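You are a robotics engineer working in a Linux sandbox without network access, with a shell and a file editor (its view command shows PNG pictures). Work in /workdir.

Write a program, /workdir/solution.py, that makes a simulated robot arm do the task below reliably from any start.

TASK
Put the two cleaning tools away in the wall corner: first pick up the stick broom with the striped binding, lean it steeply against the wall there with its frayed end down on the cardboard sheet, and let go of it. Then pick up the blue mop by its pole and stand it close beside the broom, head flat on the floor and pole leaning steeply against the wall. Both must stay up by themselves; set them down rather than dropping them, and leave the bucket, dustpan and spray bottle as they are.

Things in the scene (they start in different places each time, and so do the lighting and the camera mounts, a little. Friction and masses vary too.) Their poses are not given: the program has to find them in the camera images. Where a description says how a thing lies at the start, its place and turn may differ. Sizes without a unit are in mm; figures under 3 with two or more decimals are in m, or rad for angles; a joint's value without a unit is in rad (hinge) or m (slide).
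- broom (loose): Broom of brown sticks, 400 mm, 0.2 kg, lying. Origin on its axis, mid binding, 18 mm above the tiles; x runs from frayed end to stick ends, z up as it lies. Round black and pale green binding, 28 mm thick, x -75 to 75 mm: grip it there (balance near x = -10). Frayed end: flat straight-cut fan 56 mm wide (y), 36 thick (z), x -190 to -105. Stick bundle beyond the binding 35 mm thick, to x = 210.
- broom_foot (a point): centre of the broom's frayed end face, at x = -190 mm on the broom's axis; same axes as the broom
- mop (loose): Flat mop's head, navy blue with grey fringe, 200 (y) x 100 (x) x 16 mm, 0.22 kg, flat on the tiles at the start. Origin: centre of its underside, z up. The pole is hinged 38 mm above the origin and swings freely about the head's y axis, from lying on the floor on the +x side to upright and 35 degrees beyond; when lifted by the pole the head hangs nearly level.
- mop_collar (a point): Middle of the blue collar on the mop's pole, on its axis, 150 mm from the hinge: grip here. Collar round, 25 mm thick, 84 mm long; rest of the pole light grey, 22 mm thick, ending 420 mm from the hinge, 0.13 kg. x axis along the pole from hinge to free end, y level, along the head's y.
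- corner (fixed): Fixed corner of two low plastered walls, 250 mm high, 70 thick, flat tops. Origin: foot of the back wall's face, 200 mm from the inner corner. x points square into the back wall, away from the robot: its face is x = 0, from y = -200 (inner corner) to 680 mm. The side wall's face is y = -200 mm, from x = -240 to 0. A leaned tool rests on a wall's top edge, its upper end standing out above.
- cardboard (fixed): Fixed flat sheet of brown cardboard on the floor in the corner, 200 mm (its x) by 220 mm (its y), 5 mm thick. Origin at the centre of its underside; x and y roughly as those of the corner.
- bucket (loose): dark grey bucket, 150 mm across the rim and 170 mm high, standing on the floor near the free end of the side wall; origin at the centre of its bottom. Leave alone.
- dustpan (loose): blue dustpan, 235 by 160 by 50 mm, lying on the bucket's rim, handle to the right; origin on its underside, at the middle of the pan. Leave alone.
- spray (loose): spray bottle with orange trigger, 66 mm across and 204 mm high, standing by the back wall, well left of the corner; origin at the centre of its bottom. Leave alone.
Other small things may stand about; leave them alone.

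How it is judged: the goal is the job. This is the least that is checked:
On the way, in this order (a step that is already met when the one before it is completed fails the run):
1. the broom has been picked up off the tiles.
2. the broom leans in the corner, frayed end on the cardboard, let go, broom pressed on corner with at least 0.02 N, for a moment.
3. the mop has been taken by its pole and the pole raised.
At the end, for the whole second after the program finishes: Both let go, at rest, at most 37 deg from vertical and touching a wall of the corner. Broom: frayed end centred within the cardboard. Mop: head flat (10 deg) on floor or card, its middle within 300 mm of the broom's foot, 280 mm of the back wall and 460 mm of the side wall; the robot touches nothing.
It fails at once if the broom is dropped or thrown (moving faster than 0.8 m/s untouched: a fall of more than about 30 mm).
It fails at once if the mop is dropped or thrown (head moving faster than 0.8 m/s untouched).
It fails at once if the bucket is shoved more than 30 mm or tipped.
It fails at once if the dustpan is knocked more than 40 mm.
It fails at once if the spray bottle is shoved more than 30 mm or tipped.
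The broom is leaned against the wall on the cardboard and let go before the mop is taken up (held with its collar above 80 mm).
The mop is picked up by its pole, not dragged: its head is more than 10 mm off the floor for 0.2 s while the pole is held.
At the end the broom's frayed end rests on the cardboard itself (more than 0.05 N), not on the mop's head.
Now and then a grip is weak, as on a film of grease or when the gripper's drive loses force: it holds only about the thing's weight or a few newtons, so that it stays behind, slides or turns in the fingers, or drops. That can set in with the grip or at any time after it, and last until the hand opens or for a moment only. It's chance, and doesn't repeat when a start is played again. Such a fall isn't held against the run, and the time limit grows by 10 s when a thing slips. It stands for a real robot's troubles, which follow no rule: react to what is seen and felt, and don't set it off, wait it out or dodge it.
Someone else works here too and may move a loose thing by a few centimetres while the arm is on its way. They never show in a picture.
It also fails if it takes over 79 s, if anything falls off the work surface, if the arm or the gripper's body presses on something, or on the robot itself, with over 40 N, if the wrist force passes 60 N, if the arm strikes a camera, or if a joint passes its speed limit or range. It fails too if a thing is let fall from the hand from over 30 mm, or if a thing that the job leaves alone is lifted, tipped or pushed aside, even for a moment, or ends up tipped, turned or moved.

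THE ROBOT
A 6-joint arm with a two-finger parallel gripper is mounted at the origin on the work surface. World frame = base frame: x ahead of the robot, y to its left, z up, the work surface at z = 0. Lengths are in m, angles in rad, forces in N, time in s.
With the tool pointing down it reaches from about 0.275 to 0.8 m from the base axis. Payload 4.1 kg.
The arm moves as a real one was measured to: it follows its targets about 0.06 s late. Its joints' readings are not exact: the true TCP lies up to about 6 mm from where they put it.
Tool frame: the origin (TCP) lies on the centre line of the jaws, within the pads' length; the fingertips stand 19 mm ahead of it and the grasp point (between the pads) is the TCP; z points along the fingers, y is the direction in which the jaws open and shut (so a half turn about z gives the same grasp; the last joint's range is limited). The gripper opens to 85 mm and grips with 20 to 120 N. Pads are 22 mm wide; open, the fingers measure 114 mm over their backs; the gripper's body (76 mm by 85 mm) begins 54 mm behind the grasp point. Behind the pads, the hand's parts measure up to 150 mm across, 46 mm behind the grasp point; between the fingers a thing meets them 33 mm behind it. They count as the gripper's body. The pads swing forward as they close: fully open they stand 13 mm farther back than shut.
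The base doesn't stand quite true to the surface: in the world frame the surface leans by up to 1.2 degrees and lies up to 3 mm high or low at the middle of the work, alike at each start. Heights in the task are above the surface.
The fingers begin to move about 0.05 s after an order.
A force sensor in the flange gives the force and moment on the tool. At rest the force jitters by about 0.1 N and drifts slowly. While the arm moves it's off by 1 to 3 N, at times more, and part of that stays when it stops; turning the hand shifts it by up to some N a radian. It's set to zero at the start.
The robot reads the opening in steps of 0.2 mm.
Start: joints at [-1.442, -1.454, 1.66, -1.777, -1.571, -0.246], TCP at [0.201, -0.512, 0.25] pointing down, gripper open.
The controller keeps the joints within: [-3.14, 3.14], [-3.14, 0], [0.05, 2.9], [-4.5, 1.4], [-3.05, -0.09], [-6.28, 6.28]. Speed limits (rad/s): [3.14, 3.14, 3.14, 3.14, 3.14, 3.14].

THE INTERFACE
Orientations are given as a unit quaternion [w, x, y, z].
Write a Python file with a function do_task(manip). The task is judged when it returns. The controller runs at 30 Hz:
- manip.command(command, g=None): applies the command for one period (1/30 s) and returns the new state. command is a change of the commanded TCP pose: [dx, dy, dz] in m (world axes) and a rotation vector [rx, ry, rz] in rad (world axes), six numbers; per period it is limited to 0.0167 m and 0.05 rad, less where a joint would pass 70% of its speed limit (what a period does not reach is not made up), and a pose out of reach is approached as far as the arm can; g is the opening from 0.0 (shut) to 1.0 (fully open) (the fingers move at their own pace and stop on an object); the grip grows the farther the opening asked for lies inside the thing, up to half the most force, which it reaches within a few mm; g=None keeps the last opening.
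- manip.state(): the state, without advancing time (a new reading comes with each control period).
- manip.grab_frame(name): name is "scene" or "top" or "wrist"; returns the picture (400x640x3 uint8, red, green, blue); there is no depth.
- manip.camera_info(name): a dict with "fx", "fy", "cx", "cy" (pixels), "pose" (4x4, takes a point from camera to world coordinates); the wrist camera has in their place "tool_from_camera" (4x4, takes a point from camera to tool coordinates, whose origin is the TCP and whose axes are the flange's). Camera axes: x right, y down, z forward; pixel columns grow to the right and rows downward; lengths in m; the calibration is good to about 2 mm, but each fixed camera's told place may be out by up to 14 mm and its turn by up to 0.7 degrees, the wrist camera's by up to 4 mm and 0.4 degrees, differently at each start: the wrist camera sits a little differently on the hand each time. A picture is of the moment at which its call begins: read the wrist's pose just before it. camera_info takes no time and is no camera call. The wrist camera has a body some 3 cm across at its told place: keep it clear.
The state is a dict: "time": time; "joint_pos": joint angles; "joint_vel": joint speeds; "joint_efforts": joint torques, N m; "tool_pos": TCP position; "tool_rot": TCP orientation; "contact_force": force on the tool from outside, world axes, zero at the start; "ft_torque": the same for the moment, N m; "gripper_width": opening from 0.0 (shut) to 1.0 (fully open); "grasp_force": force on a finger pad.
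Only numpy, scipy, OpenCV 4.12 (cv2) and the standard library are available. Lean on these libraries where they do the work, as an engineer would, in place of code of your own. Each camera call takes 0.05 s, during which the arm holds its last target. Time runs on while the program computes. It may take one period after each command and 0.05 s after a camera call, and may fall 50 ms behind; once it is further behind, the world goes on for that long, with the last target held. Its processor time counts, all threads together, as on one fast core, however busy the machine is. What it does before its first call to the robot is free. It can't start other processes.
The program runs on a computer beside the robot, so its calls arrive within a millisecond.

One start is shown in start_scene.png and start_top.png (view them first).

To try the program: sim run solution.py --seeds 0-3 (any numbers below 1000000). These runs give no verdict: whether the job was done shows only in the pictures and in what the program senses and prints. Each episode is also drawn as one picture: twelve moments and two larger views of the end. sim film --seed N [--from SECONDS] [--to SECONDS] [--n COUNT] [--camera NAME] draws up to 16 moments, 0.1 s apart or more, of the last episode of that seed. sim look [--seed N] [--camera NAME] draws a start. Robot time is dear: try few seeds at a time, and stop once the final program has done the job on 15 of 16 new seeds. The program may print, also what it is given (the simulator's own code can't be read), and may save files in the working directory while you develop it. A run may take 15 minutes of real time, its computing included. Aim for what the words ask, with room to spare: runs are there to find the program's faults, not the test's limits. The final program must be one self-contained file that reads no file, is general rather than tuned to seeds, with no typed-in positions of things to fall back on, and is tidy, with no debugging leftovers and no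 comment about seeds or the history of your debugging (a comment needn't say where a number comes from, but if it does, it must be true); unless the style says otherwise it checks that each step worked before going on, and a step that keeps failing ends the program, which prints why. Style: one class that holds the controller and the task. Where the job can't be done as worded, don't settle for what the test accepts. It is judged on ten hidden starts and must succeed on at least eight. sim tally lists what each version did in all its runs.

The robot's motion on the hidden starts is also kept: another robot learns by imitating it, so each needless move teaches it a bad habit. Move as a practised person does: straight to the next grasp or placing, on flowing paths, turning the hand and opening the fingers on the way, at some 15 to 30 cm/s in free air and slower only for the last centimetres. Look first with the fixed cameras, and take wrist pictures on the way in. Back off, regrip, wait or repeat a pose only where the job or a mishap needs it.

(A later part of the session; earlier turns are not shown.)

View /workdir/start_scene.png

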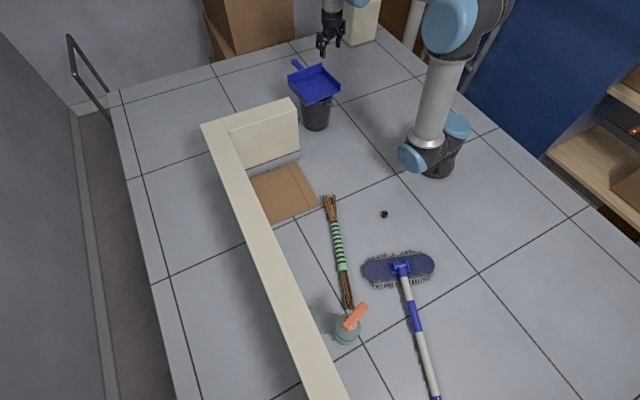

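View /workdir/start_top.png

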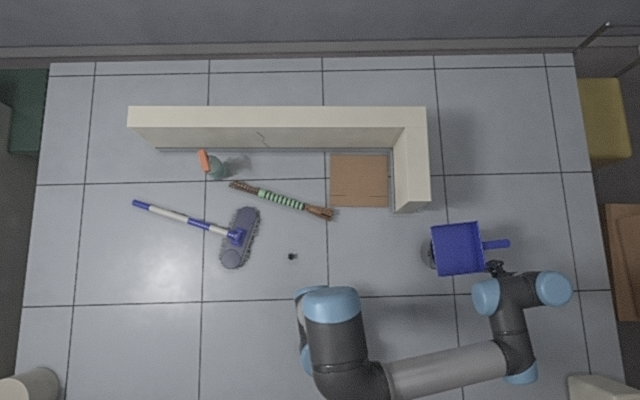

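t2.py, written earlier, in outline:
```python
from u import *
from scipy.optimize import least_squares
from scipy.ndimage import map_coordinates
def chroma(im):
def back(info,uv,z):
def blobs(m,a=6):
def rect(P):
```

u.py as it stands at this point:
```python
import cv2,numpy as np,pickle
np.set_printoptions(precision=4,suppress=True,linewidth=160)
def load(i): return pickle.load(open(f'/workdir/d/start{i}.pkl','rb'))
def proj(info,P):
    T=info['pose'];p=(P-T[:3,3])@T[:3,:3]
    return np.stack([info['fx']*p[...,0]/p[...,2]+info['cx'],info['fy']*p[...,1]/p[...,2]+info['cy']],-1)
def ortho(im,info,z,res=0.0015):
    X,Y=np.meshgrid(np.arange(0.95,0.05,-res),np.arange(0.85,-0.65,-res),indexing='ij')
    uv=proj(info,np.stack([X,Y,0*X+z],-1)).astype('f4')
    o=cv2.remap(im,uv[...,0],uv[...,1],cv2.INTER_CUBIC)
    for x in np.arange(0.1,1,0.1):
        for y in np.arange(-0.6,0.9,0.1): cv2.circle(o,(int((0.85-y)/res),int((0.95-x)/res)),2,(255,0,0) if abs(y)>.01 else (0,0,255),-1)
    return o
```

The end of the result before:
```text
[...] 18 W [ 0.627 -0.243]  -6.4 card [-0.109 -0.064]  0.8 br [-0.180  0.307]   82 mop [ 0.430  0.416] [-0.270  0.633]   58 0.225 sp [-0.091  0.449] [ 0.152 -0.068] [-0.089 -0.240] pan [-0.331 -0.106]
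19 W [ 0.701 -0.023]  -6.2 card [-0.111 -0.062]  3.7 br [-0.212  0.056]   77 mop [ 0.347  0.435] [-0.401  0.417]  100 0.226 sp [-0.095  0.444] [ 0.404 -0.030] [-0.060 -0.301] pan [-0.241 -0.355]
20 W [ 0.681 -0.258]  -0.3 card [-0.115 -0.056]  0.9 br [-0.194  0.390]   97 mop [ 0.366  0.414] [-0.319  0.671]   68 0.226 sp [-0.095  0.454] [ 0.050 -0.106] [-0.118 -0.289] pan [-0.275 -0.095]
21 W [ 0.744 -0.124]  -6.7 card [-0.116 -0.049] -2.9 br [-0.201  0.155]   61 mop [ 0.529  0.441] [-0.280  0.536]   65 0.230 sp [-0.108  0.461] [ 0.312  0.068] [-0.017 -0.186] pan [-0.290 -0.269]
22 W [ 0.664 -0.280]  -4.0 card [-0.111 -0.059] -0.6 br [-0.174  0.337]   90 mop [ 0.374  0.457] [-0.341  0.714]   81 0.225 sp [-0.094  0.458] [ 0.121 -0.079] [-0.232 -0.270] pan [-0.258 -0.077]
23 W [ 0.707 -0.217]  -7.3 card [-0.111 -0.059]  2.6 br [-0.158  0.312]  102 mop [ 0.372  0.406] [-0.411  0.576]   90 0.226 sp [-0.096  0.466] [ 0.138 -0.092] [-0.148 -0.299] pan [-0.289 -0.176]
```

```bash
cd /workdir; cat > ex1.py <<'E'
import sys; sys.path.insert(0,'/workdir')
from t2 import *
from scipy.spatial.transform import Rotation as Rot
def Rt(p): return Rot.from_euler('ZY',[p[3],-p[4]])*Rot.from_euler('x',np.pi)
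def do_task(m):
    d={'top':m.grab_frame('top'),'top_info':m.camera_info('top')}
    o=rough(d); s=m.state(); R0=Rot.from_quat(s['tool_rot'],scalar_first=True); x=R0.apply([1,0,0])
    cur=np.r_[s['tool_pos'],np.arctan2(x[1],x[0]),0]; log=[];pics=[]
    def step(p,g=None):
        nonlocal cur
        s=m.command(np.r_[p[:3]-cur[:3],(Rt(p)*Rt(cur).inv()).as_rotvec()],g);cur=p.copy();log.append((p,s));return s
    def pic():
        s=m.state();pics.append((s,m.grab_frame('wrist'),m.camera_info('wrist')))
    def go(p,T,g=None,pe=0):
        a=cur.copy();n=int(T*30)
        for i in range(1,n+1):
            t=i/n;step(a+(np.array(p)-a)*(t*t*(3-2*t)),g)
            if pe and i%pe==0:pic()
    go(cur+[0,0,.07,0,0],.5)
    al=np.radians(-25)
    go([*o['broom'],.22,o['ba'],al],3.3,.75,16)
    go([*o['broom'],.075,o['ba'],al],1.2,None,12)
    go([*o['broom'],.2,o['ba'],al],.8)
    go([*o['collar'],.22,o['ma'],al],1.6,None,24)
    go([*o['collar'],.085,o['ma'],al],1.2,None,12)
    go([*o['collar'],.2,o['ma'],al],.8)
    for xy,v in (((.25,.55),.01),((.32,-.05),.01),((.56,-.12),.02),((.55,.4),.01)):
        go([*xy,.15,0.5,0],2,0)
        go([*xy,.04,0.5,0],1)
        for i in range(8): s=step(cur)
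        f0=s['contact_force'][2];tr=[]
        while s['contact_force'][2]-f0<3 and cur[2]>-.005: s=step(cur-[0,0,v/30,0,0])
        for i in range(10): tr.append((cur[2],s['tool_pos'][2],s['contact_force'][2]-f0));s=step(cur)
        print(xy,np.array(tr).T)
        go([*xy,.15,0.5,0],.8)
    pickle.dump((log,pics,o),open('/workdir/d/ex1.pkl','wb'))
E
sim run ex1.py --seeds 0; python3 -c "
from u import *
log,pics,o=pickle.load(open('d/ex1.pkl','rb'));im=[p[1] for p in pics];print(len(im));im+=[im[0]*0]*5
cv2.imwrite('m.png',np.vstack([np.hstack(im[i:i+3]) for i in range(0,15,3)])[...,::-1])"
```

View /workdir/m.png

```text
seed 0: ran (36.02 s)
  peaks (forces smoothed over 0.04 s; joint_speed as a share of its limit): {'wrist_N': 37.51, 'joint_speed': 0.45}
  printed:
    (0.25, 0.55) [[ 0.0197  0.0197  0.0197  0.0197  0.0197  0.0197  0.0197  0.0197  0.0197  0.0197]
     [ 0.0202  0.0202  0.0202  0.0202  0.0203  0.0202  0.0203  0.0202  0.0202  0.0203]
     [11.6254 16.2704 14.4776 13.0661 12.6969 12.6795 12.4437 12.4889 12.4149 12.2583]]
    (0.32, -0.05) [[ 0.0177  0.0177  0.0177  0.0177  0.0177  0.0177  0.0177  0.0177  0.0177  0.0177]
     [ 0.0181  0.018   0.018   0.018   0.018   0.018   0.018   0.018   0.018   0.018 ]
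     [ 6.6673 34.684  38.1103 35.3699 33.6244 32.4808 32.1549 32.1287 31.9176 31.9426]]
    (0.56, -0.12) [[ 0.02    0.02    0.02    0.02    0.02    0.02    0.02    0.02    0.02    0.02  ]
     [ 0.0211  0.021   0.0211  0.0211  0.0211  0.0211  0.0211  0.0211  0.0212  0.0211]
     [24.0683 36.0064 31.639  29.2102 28.0363 27.5611 27.2573 27.1852 27.2744 27.3156]]
    (0.55, 0.4) [[ 0.023   0.023   0.023   0.023   0.023   0.023   0.023   0.023   0.023   0.023 ]
     [ 0.0236  0.0236  0.0236  0.0236  0.0236  0.0236  0.0236  0.0236  0.0237  0.0236]
     [10.398  13.212  11.7757 10.6779 10.4172 10.293   9.9922 10.185  10.1013 10.1179]]
seed 0 drawn, picture: /workdir/pics/film_25_0.png
1 run
14
```

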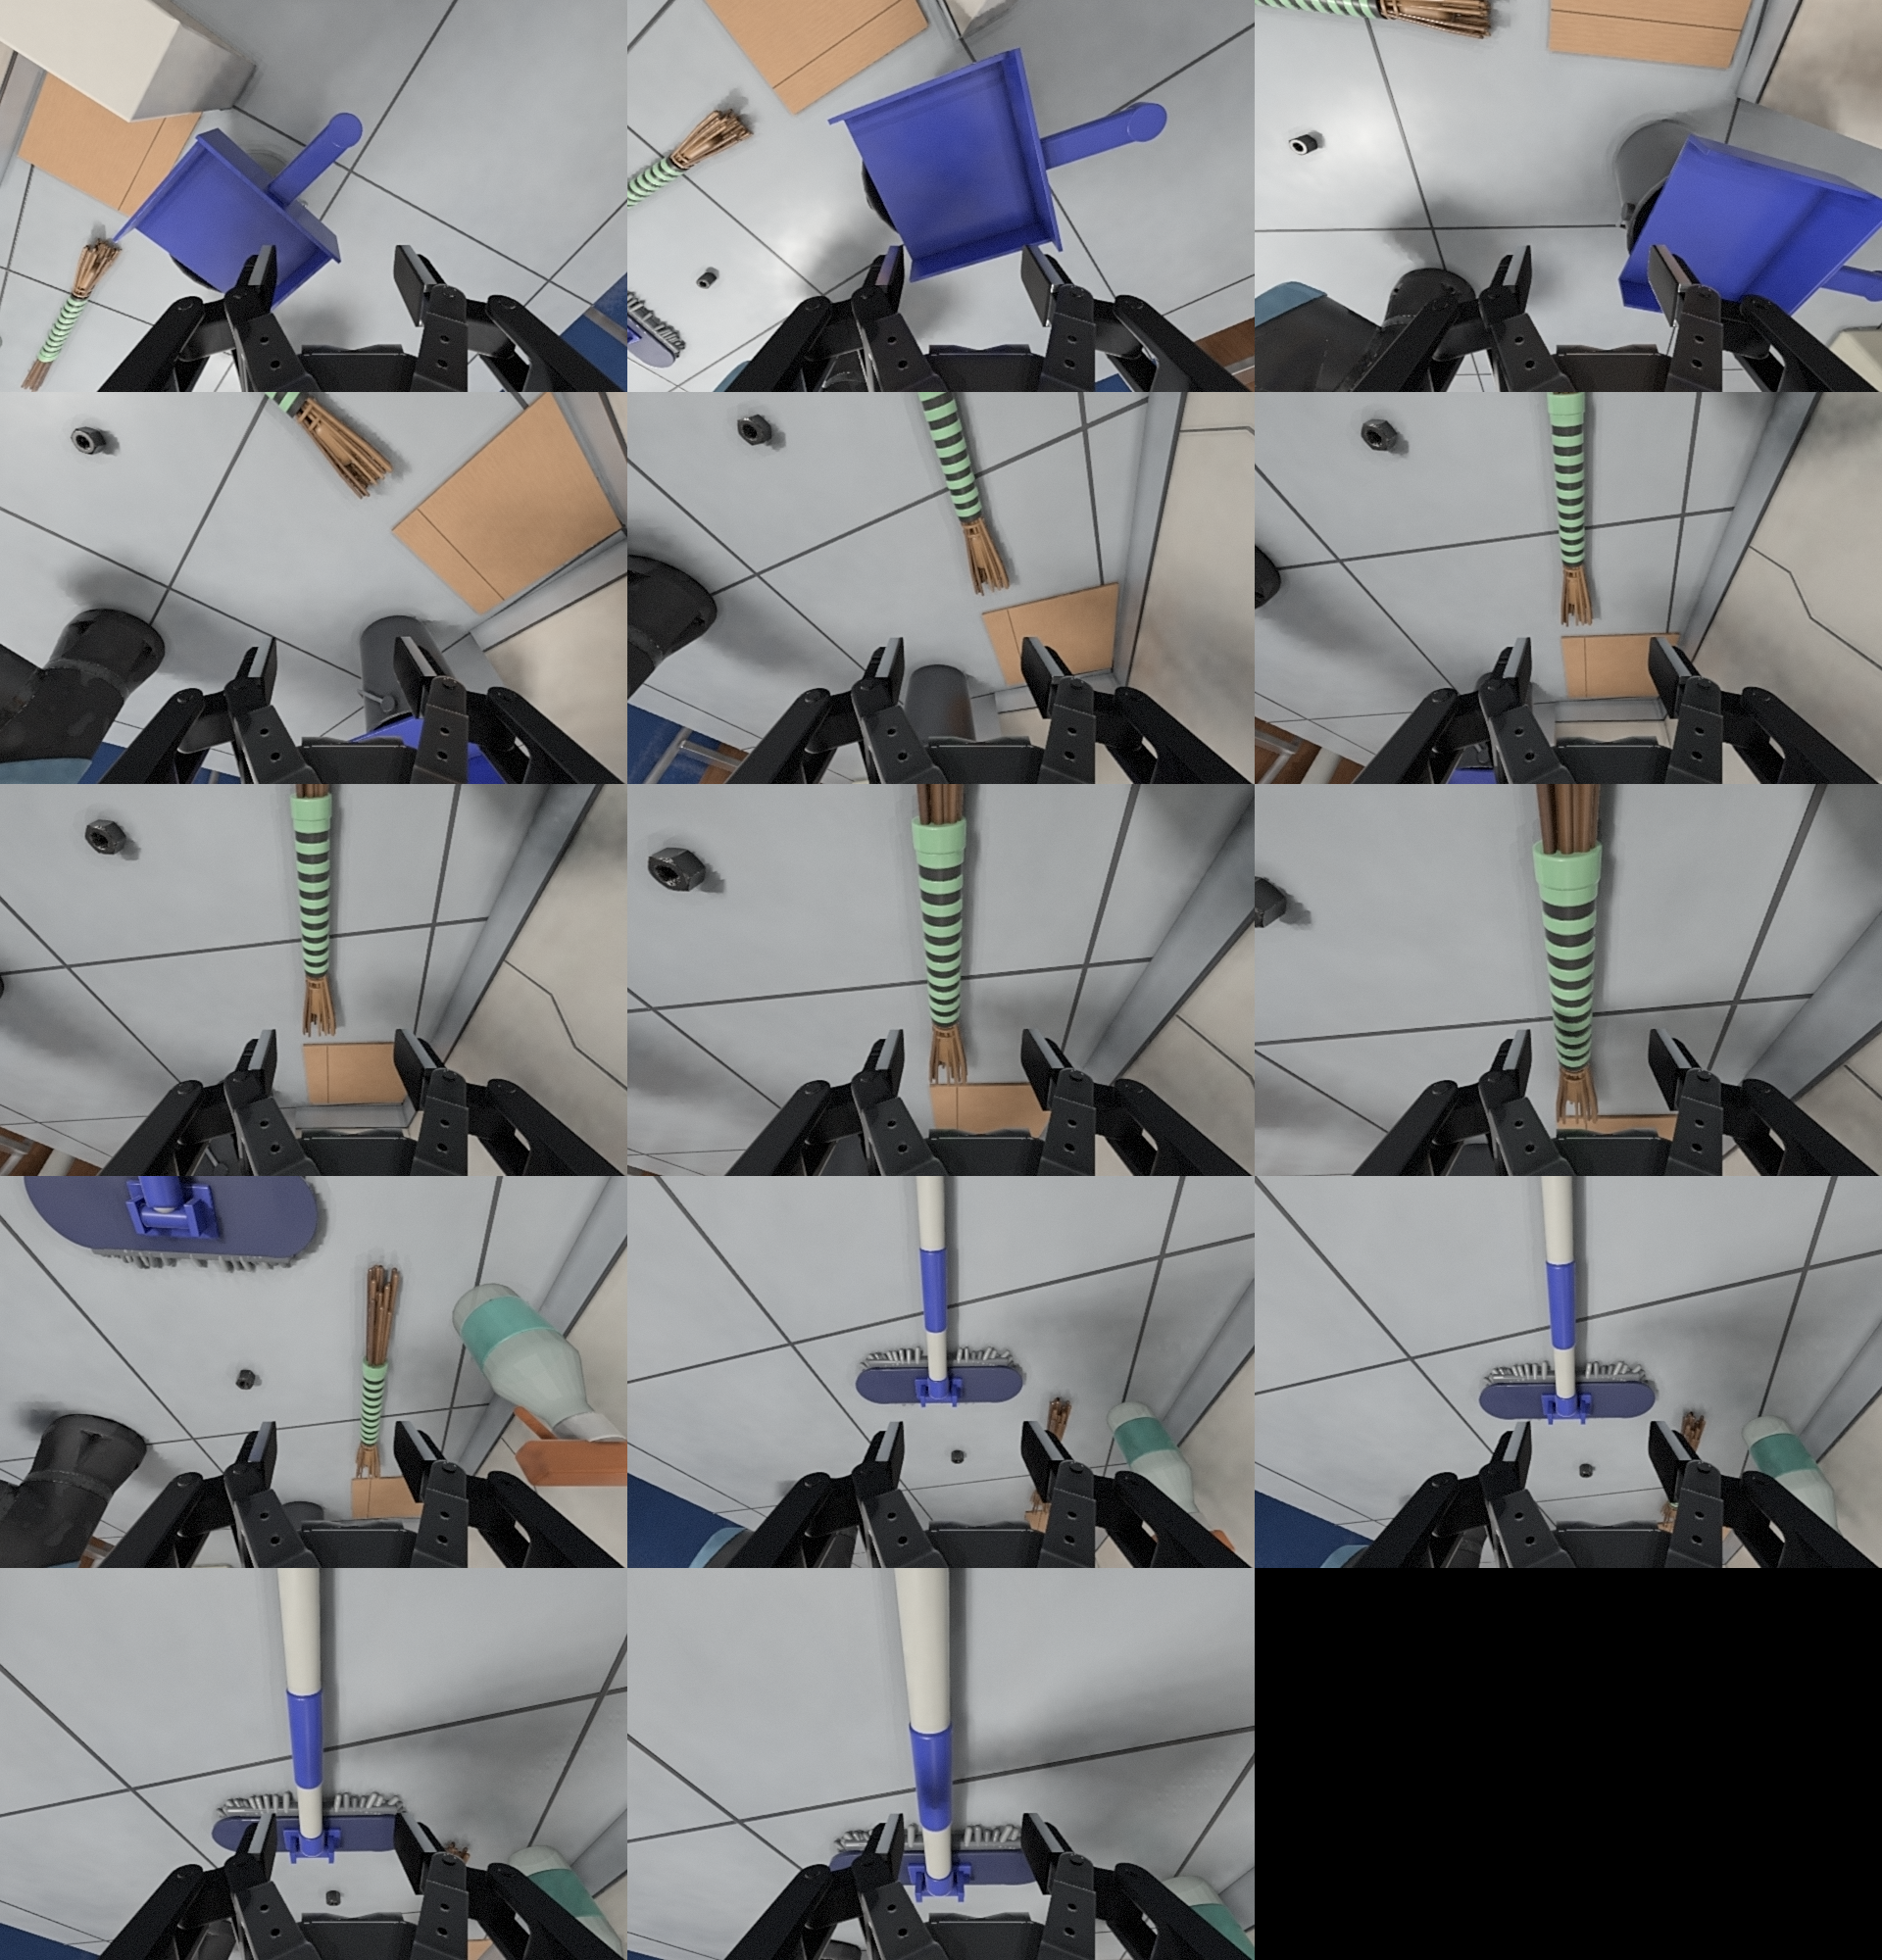

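```bash
cd /workdir; cat > t3.py <<'E'
from t2 import *
from scipy.spatial.transform import Rotation as Rot
log,pics,o=pickle.load(open('d/ex1.pkl','rb'))
def info(p):
    T=np.eye(4);T[:3,:3]=Rot.from_quat(p[0]['tool_rot'],scalar_first=True).as_matrix();T[:3,3]=p[0]['tool_pos']
    return dict(p[2],pose=T@p[2]['tool_from_camera'])
import matplotlib
E
python3 -c "import matplotlib" ; sed -i '$d' t3.py; cat >> t3.py <<'E'
rows=[]
for ks,c,a,z in (((5,6,7,8),o['broom'],o['ba'],.034),((10,11,12,13),o['collar'],o['ma'],.042)):
  for k in ks:
    S,Y=np.meshgrid(np.arange(-.22,.24,.0003),np.arange(-.02,.045,.0003))
    P=np.dstack([np.dstack([S,Y])@R2(a).T+c,z-(S*.064 if z>.04 else 0*S)])
    uv=proj(info(pics[k]),P).astype('f4');r=cv2.remap(pics[k][1],uv[...,0],uv[...,1],cv2.INTER_LINEAR)
    for s in np.arange(-.2,.24,.01): x=int((s+.22)/.0003);cv2.line(r,(x,0),(x,20 if round(s*100)%5==0 else 8),(255,0,0))
    rows.append(r)
cv2.imwrite('m.png',np.vstack(rows)[...,::-1])
w,g=chroma(pics[8][1]);print(np.c_[w[100,280:370:3],g[100,280:370:3]].T);print(g[60:300:4,322])
w,g=chroma(pics[13][1]);print(w[190,290:345:2],g[190,290:345:2]);print(w[150:330:4,316],w[295,220:300:5],g[295,220:300:5])
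w,g=chroma(pics[3][1]);print(w[130,380:640:8]);w,g=chroma(pics[9][1]);print(w[160,480:560:8],g[160,480:560:8])
P=np.array([l[0][:3] for l in log]);Q=np.array([l[1]['tool_pos'] for l in log]);F=np.array([l[1]['contact_force'] for l in log])
print(F[:300:5].T); print((Q-P)[[230,400,500,600]])
for lag in (1,2,3): print(lag,np.abs(Q[lag:300]-P[:300-lag]).max(0))
E
python3 t3.py
```

View /workdir/m.png

```text
[[-0.0072 -0.0074  0.0047  0.0122  0.0121  0.0182  0.0117  0.0117  0.0116  0.0182  0.0247  0.0248  0.0246  0.0245  0.0314  0.025   0.0252  0.0252  0.0324
   0.0329  0.0258  0.0261  0.0105  0.0107  0.0057  0.0073  0.0072  0.0082  0.0089  0.0035]
 [ 0.0007  0.0008  0.0276  0.1003  0.1705  0.2044  0.2142  0.2142  0.2155  0.2096  0.2064  0.2089  0.1935  0.185   0.2016  0.21    0.214   0.2098  0.2104
   0.2116  0.2091  0.2024  0.1623  0.0906  0.0374  0.0106  0.0108  0.0093 -0.001   0.0017]]
[ 0.0148  0.021   0.0707  0.1718  0.195   0.2036  0.1995  0.2028  0.2016  0.2036  0.2016  0.1983  0.2152  0.2011  0.2011  0.1947  0.1406  0.0275 -0.0121
  0.0634  0.1498  0.1996  0.1976  0.1534  0.0532 -0.0054  0.0827  0.1544  0.1967  0.1798  0.1215  0.0144  0.1205  0.1705  0.2011  0.1439  0.0437  0.1132
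  0.1657  0.1981  0.1341  0.0444  0.1298  0.2028  0.1456  0.0551  0.1371  0.2037  0.1439  0.1467  0.1794  0.1479  0.1819  0.1611  0.1538  0.2202  0.1708
  0.1325  0.0112  0.003 ]
[-0.1894 -0.4682 -0.6764 -0.7983 -0.8414 -0.836  -0.8233 -0.8068 -0.8045 -0.749  -0.6487 -0.596  -0.6591 -0.7346 -0.7777 -0.7871 -0.7938 -0.7796 -0.6709
 -0.5312 -0.3253 -0.1273 -0.0296 -0.0089 -0.0079 -0.007   0.0035  0.004 ] [-0.0837 -0.186  -0.2481 -0.2751 -0.2918 -0.2891 -0.2844 -0.2872 -0.2828 -0.2709 -0.2442 -0.2425 -0.2646 -0.2814 -0.2836 -0.2851 -0.2814 -0.2953 -0.2626
 -0.2098 -0.1386 -0.0565 -0.0184 -0.0081 -0.008  -0.0078 -0.003  -0.003 ]
[ 0.0861  0.0857  0.0806  0.0809 -0.028  -0.7851 -0.7441 -0.751  -0.752  -0.7469 -0.7346 -0.7355 -0.752  -0.719  -0.7135 -0.716  -0.6941 -0.6788 -0.6883
 -0.6618 -0.6613 -0.6709 -0.6896 -0.6965 -0.6843 -0.7073 -0.718  -0.7164 -0.7104 -0.6284 -0.017   0.0832  0.0877  0.0832  0.0877  0.0881  0.0828  0.0877
  0.0828  0.0825  0.0822  0.047  -0.3899 -0.6873 -0.7202] [-0.2973 -0.291  -0.254  -0.2845 -0.1319 -0.0991 -0.1113 -0.0956 -0.0013  0.0222  0.0504  0.0222 -0.2041 -0.3465 -0.3737 -0.4032] [-0.1056 -0.1147 -0.0967 -0.0823 -0.0156 -0.032  -0.0347 -0.0211 -0.0148  0.0309 -0.0171 -0.003  -0.1004 -0.1348 -0.1454 -0.1569]
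[ 0.0052 -0.0054 -0.0002  0.0103  0.3402  0.4648  0.462   0.5538  0.4592  0.4669  0.462   0.4626  0.4752  0.4783  0.4639  0.4761  0.477   0.4868  0.478
  0.478   0.4879  0.5019  0.4891  0.4857  0.4834  0.4821  0.4893  0.4844  0.4831  0.4857  0.4897  0.4071  0.0369]
[-0.246  -0.2756 -0.2826 -0.2796 -0.27   -0.2677 -0.1421 -0.0458 -0.0112 -0.0134] [0.1812 0.2047 0.2061 0.2027 0.1964 0.1949 0.1264 0.0822 0.0587 0.0625]
[[ -0.097    0.2686  -0.9282  -0.7993  -1.0444  -0.9671  -1.6366  -3.2684  -2.9697  -3.8392  -4.3413  -5.8955  -7.8034  -7.7869  -7.5867  -6.9555  -8.2705
   -6.9095  -6.5688  -7.1134  -6.52    -5.354   -6.1307  -5.0931  -6.2639  -4.7782  -6.315   -4.7991  -6.7561  -5.1621  -5.3009  -5.3733  -5.0583  -5.0043
   -5.3698  -5.1755  -6.0363  -3.5897  -5.2231  -4.6633  -5.9408  -7.0475  -4.9014  -6.84    -6.2951  -6.0516  -5.5274  -6.3008  -5.9568  -6.6433  -6.5471
   -6.2422  -5.9068  -4.7062  -6.0083  -6.2734  -5.1477  -5.7025  -5.9672  -5.7538]
 [ -0.2608   0.2508  -0.0349   0.2364  -0.6188  -0.6743   0.4795  -0.4439  -0.3834  -0.7735  -1.6078  -2.0221  -2.547   -5.011   -5.3879  -5.4541 -10.0935
   -8.2759  -9.5624 -12.8123 -10.4561 -11.0203 -10.362  -11.1813 -10.8746 -10.3733 -12.2154 -10.3284 -11.6507 -11.2804 -11.3953 -11.4192 -12.1105 -11.1872
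  -11.3297 -12.2936 -13.3274 -12.324  -11.6641 -12.5412 -12.1183 -10.2717 -10.3087  -9.8438  -8.4493 -10.9766 -10.8841 -10.1251 -11.1951 -10.2702 -11.3152
  -10.5475 -10.579  -10.6891 -10.5658 -10.2635 -10.6298 -11.0108 -10.0112 -11.0436]
 [ -0.3609  -1.3172   0.2043   0.5613   0.3069  -0.7206   0.4068   0.0152   0.1181   1.5977   0.1355   1.0348   0.6233   0.5082   1.8995   0.0531   2.8684
    1.2986   1.701    2.2314   1.9282   2.5639   2.1386   3.1021   2.8747   2.3028   2.8293   2.6189   2.1708   0.9607   1.7432   1.3911   2.0508   2.7113
    3.448    2.537    2.4258   3.125    3.7758   2.8117   1.1153   2.7941   1.5633   2.6899   2.7213   2.8353   3.0185   4.8947   1.8374   1.7048   2.3368
    1.7453   1.3996   1.8929   1.9932   2.2077   2.6549   1.9262   1.8139   2.1687]]
[[ 0.0001  0.0001  0.0057]
 [ 0.     -0.      0.0004]
 [-0.0023  0.0207  0.0001]
 [-0.      0.      0.0004]]
1 [0.0018 0.006  0.0035]
2 [0.0048 0.0151 0.0064]
3 [0.0091 0.0286 0.0121]
Traceback (most recent call last):
  File "<string>", line 1, in <module>
    import matplotlib
ModuleNotFoundError: No module named 'matplotlib'
```

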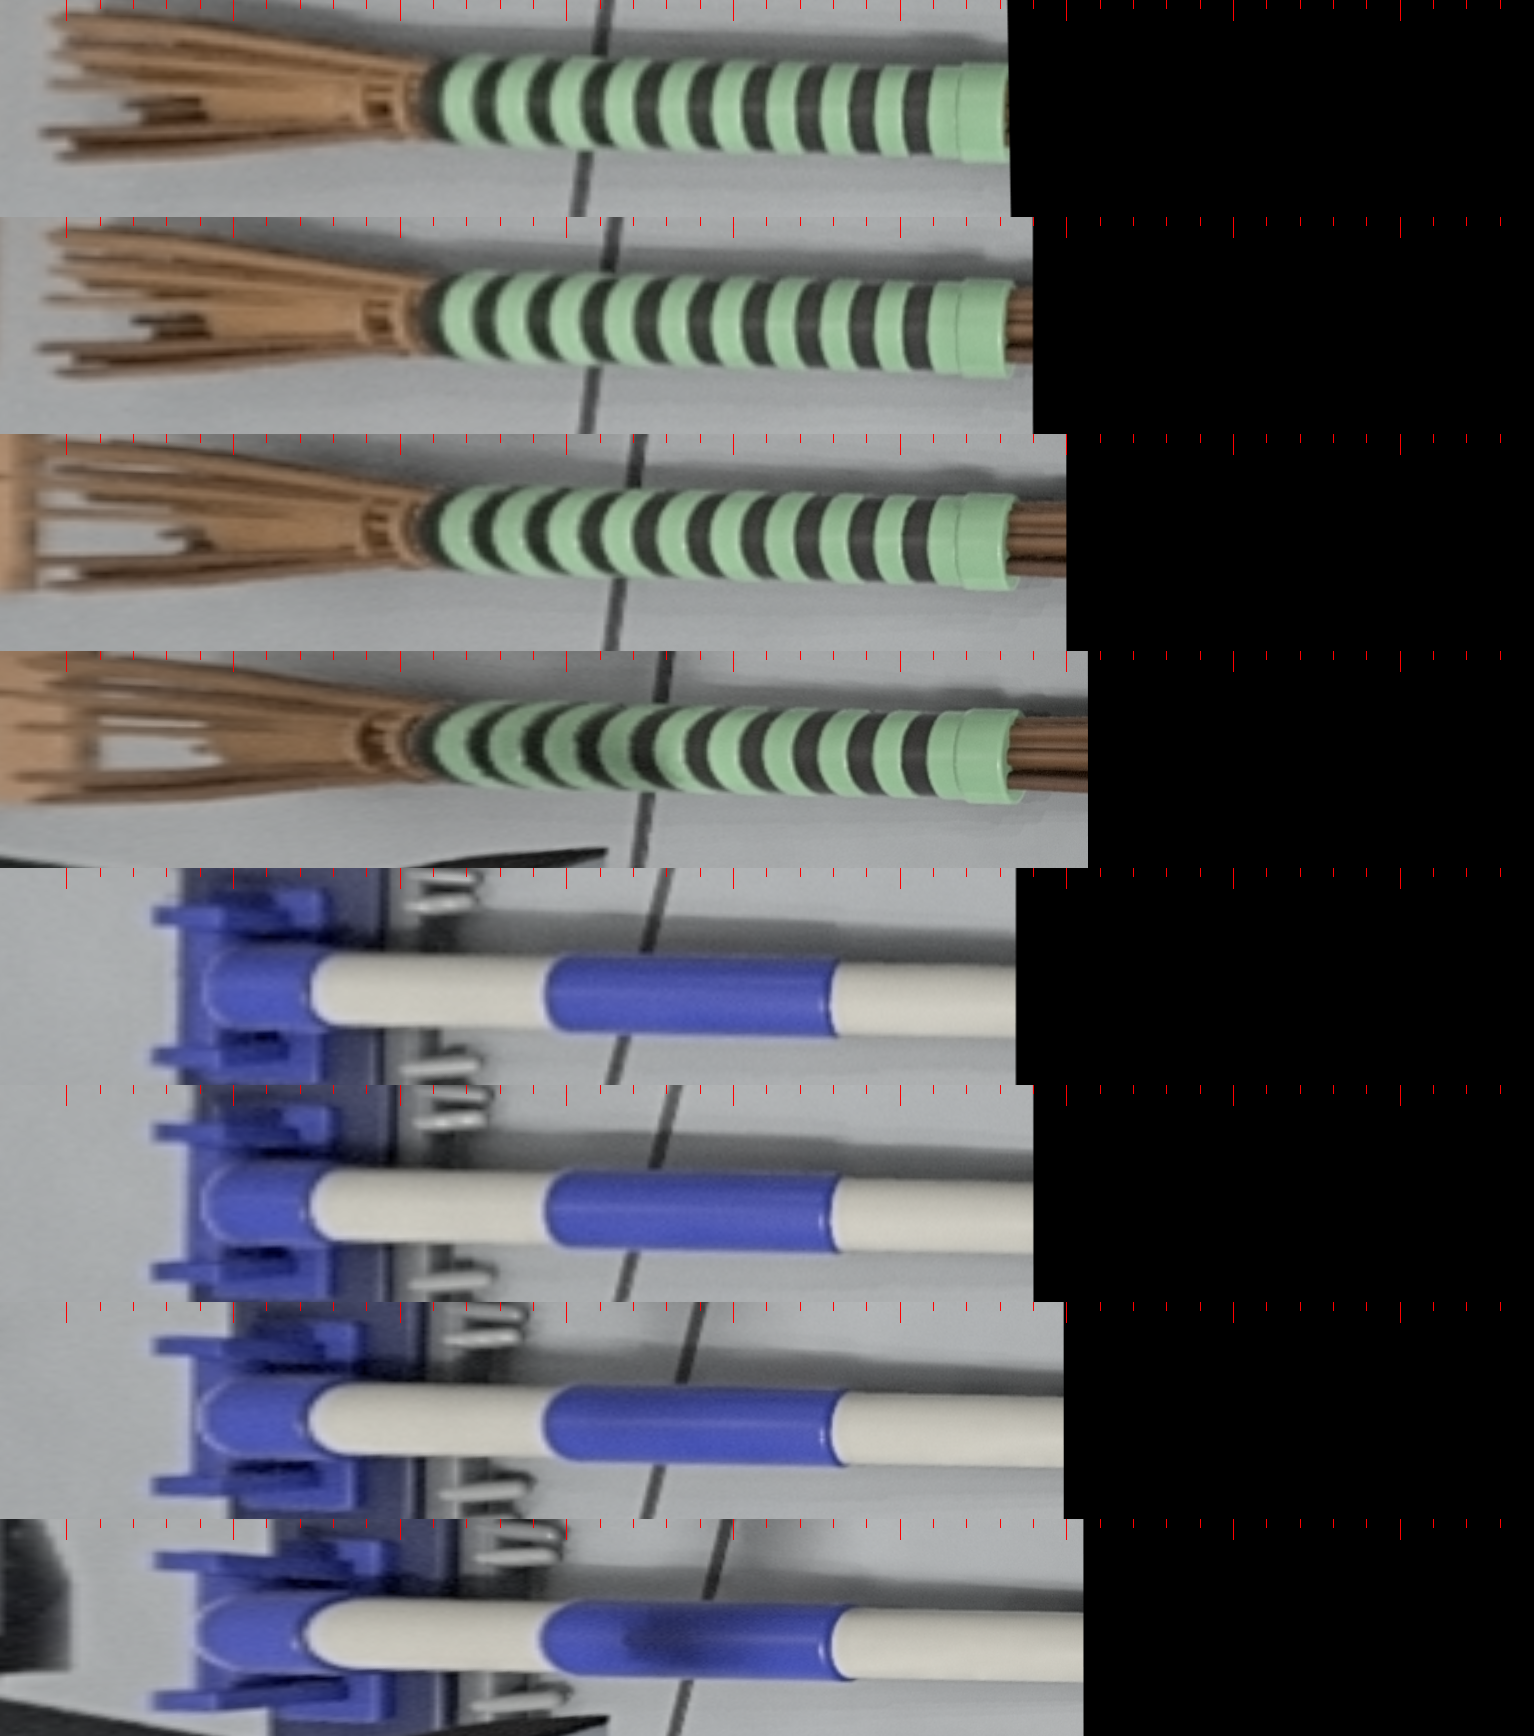

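```bash
cd /workdir; python3 -c "
from u import *
log,pics,o=pickle.load(open('d/ex1.pkl','rb'))
np.set_printoptions(precision=2,linewidth=220)
P=np.array([l[0][:3] for l in log]);F=np.array([l[1]['contact_force'] for l in log]);M=np.array([l[1]['ft_torque'] for l in log])
for v in (.01,.02):
  i=np.where(abs(np.diff(P[:,2])+v/30)<1e-7)[0];i=i[0]
  print(F[i-14:i+22].T);print(M[i-14:i+22].T)
print(F[50:80].T,M[50:80].T)
print(np.array([l[1]['gripper_width'] for l in log[10:30]]))
W=np.array([l[1]['gripper_width'] for l in log]);i=np.where(W<.7)[0][0];print(W[i-4:i+22]*85, [round(l[1]['grasp_force'],1) for l in log[i:i+25]])
print([round(l[1]['time'],3) for l in log[28:34]])
s=log[230][1];print(s['joint_pos'],s['tool_pos'])
def fk(q):
  d=[.1625,0,0,.1333,.0997,.0996];a=[0,-.425,-.3922,0,0,0];al=[np.pi/2,0,0,np.pi/2,-np.pi/2,0];T=np.diag([-1.,-1,1,1])
  for i in range(6):
    c,s,ca,sa=np.cos(q[i]),np.sin(q[i]),np.cos(al[i]),np.sin(al[i]);T=T@np.array([[c,-s*ca,s*sa,a[i]*c],[s,c*ca,-c*sa,a[i]*s],[0,sa,ca,d[i]],[0,0,0,1]])
  return T
np.set_printoptions(precision=4)
for k in (0,100,230): s=log[k][1];print(np.linalg.inv(fk(s['joint_pos']))@np.r_[s['tool_pos'],1])
"
```

```text
[[-7.91 -7.83 -7.31 -7.69 -7.19 -8.17 -7.46 -7.99 -7.96 -7.94 -8.03 -7.83 -8.02 -7.99 -8.15 -8.28 -8.34 -8.2  -8.09 -7.92 -7.96 -8.04 -7.67 -7.98 -7.86 -7.71 -7.72 -7.91 -7.93 -8.23 -8.5  -8.22 -8.07 -8.19 -8.05 -7.81]
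 [-6.6  -6.43 -6.79 -6.29 -5.78 -5.58 -6.21 -5.76 -6.03 -6.   -6.27 -6.35 -6.15 -6.08 -6.06 -5.98 -5.82 -5.64 -5.78 -5.99 -5.95 -6.12 -6.   -5.99 -6.   -5.88 -6.2  -5.93 -5.92 -5.99 -5.79 -5.82 -5.78 -5.52 -5.7  -6.01]
 [ 0.13 -0.08 -0.79 -0.31 -0.04 -0.4  -0.83 -0.39  0.01  0.17  0.07  0.09  0.29 -0.01  0.14  0.53  0.26  0.37  0.08  0.17 -0.05 -0.12  0.1  -0.04  0.14  0.24  0.07  0.29  0.04  0.14  0.33  0.68  0.36  0.18  0.5   0.36]]
[[-0.2  -0.21 -0.23 -0.19 -0.2  -0.21 -0.21 -0.21 -0.22 -0.21 -0.22 -0.21 -0.2  -0.22 -0.23 -0.22 -0.22 -0.23 -0.19 -0.22 -0.2  -0.23 -0.22 -0.2  -0.2  -0.2  -0.22 -0.21 -0.2  -0.21 -0.2  -0.21 -0.2  -0.2  -0.22 -0.19]
 [ 0.29  0.26  0.25  0.26  0.27  0.28  0.27  0.27  0.27  0.28  0.26  0.28  0.28  0.28  0.28  0.27  0.27  0.29  0.26  0.27  0.27  0.26  0.27  0.26  0.28  0.27  0.27  0.27  0.28  0.27  0.28  0.29  0.26  0.27  0.28  0.26]
 [ 0.08  0.1   0.08  0.1   0.09  0.09  0.08  0.08  0.08  0.07  0.09  0.1   0.11  0.09  0.11  0.09  0.09  0.1   0.1   0.09  0.09  0.07  0.09  0.07  0.09  0.09  0.09  0.08  0.08  0.09  0.08  0.08  0.09  0.08  0.09  0.09]]
[[-8.27 -8.35 -8.33 -7.53 -7.65 -8.09 -8.32 -7.93 -8.07 -8.01 -7.85 -8.24 -7.96 -8.07 -8.04 -8.18 -7.92 -8.18 -8.26 -7.93 -8.18 -7.99 -7.82 -7.83 -8.05 -8.57 -8.29 -7.9  -8.04 -8.27 -7.66 -7.93 -7.55 -7.44 -7.58 -7.83]
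 [-6.1  -6.5  -6.27 -6.54 -6.51 -6.1  -5.78 -6.01 -5.79 -6.1  -6.07 -6.21 -6.11 -6.06 -6.06 -5.82 -6.14 -6.2  -5.99 -5.91 -5.71 -6.02 -6.36 -6.49 -6.23 -6.08 -6.03 -5.88 -6.   -6.25 -6.21 -6.06 -6.14 -5.69 -6.17 -5.94]
 [-0.02 -0.26  0.31 -0.27 -0.83 -0.7  -1.25 -0.48 -0.38 -0.19 -0.08 -0.22 -0.1  -0.14 -0.03  0.35 -0.08  0.09 -0.08 -0.04  0.03 -0.02 -0.06  0.1   0.23  0.07  0.07 -0.07 -0.01  0.09  0.39  0.12 -0.   -0.34  0.14  0.35]]
[[-0.18 -0.2  -0.19 -0.2  -0.19 -0.2  -0.2  -0.21 -0.19 -0.21 -0.2  -0.21 -0.22 -0.21 -0.22 -0.21 -0.21 -0.23 -0.23 -0.2  -0.21 -0.21 -0.21 -0.21 -0.21 -0.19 -0.23 -0.2  -0.19 -0.19 -0.22 -0.19 -0.2  -0.2  -0.21 -0.19]
 [ 0.28  0.28  0.3   0.29  0.28  0.26  0.29  0.28  0.27  0.28  0.26  0.27  0.26  0.26  0.28  0.27  0.27  0.28  0.27  0.29  0.26  0.26  0.26  0.27  0.25  0.28  0.29  0.28  0.28  0.28  0.26  0.25  0.26  0.26  0.27  0.27]
 [ 0.09  0.08  0.08  0.09  0.07  0.09  0.11  0.08  0.1   0.08  0.06  0.1   0.09  0.09  0.08  0.09  0.07  0.07  0.09  0.07  0.08  0.07  0.09  0.09  0.08  0.09  0.08  0.08  0.08  0.07  0.08  0.09  0.09  0.09  0.09  0.1 ]]
[[ -4.34  -4.72  -4.38  -4.12  -5.75  -5.9   -4.7   -6.54  -7.21  -7.34  -7.8   -8.11  -6.58  -9.7   -9.4   -7.79  -7.17  -7.53  -8.14 -10.09  -7.59  -8.21  -7.72  -7.81  -7.91  -6.96  -6.74  -6.86  -7.45  -8.9 ]
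 [ -1.61  -1.63  -1.44  -1.48  -2.21  -2.02  -1.97  -2.37  -2.73  -1.81  -2.55  -3.94  -3.31  -7.34  -6.56  -5.01  -4.09  -3.97  -4.66  -5.07  -5.39  -6.26  -5.79  -5.59  -5.09  -5.45  -4.82  -6.81  -6.03 -11.87]
 [  0.14   0.36   1.19   0.17   0.81   1.03   1.09   0.87   1.92   0.48   0.62   1.29   2.03   1.8    1.27   0.51   0.25   1.36   0.88   1.69   1.9    1.18   1.4    1.13   0.45   0.05   0.29   0.27   1.5    2.21]] [[-0.16 -0.14 -0.16 -0.13 -0.13 -0.13 -0.14 -0.12 -0.14 -0.13 -0.1  -0.12 -0.1  -0.7  -0.48 -0.2  -0.11 -0.08 -0.06 -0.04 -0.03 -0.01 -0.03  0.01  0.02  0.02  0.04  0.06  0.07 -0.53]
 [ 0.02 -0.01 -0.01 -0.02 -0.01 -0.01 -0.05 -0.03 -0.04 -0.04 -0.06 -0.05 -0.07  0.28  0.11 -0.03 -0.09 -0.11 -0.11 -0.11 -0.13 -0.14 -0.14 -0.11 -0.11 -0.13 -0.13 -0.13 -0.14  0.15]
 [ 0.03  0.05  0.04  0.05  0.05  0.06  0.06  0.08  0.08  0.07  0.08  0.06  0.09  0.18  0.16  0.09  0.07  0.08  0.11  0.09  0.08  0.11  0.08  0.11  0.11  0.12  0.1   0.11  0.09  0.18]]
[1.   1.   1.   1.   1.   1.   0.98 0.94 0.88 0.83 0.78 0.75 0.75 0.75 0.75 0.75 0.75 0.75 0.75 0.75]
[63.76 63.76 63.76 62.3  57.92 53.21 48.18 43.15 38.13 33.26 28.23 23.2  18.17 13.14  8.27  3.24  0.32  0.    0.    0.    0.    0.    0.    0.    0.    0.  ] [0.0, 0.0, 0.0, 0.0, 0.0, 0.0, 0.0, 0.0, 0.0, 0.0, 0.0, 0.0, 0.0, 0.0, 0.0, 0.0, 0.0, 0.0, 0.0, 0.0, 0.0, 0.0, 0.0, 0.0, 0.0]
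[1.017, 1.05, 1.083, 1.167, 1.2, 1.233]
[ 0.76 -1.06  1.22 -1.36 -1.8  -0.53] [0.38 0.47 0.2 ]
[-0.0007 -0.0003  0.1543  1.    ]
[-0.     -0.0004  0.154   1.    ]
[-0.0005 -0.0002  0.1542  1.    ]
```

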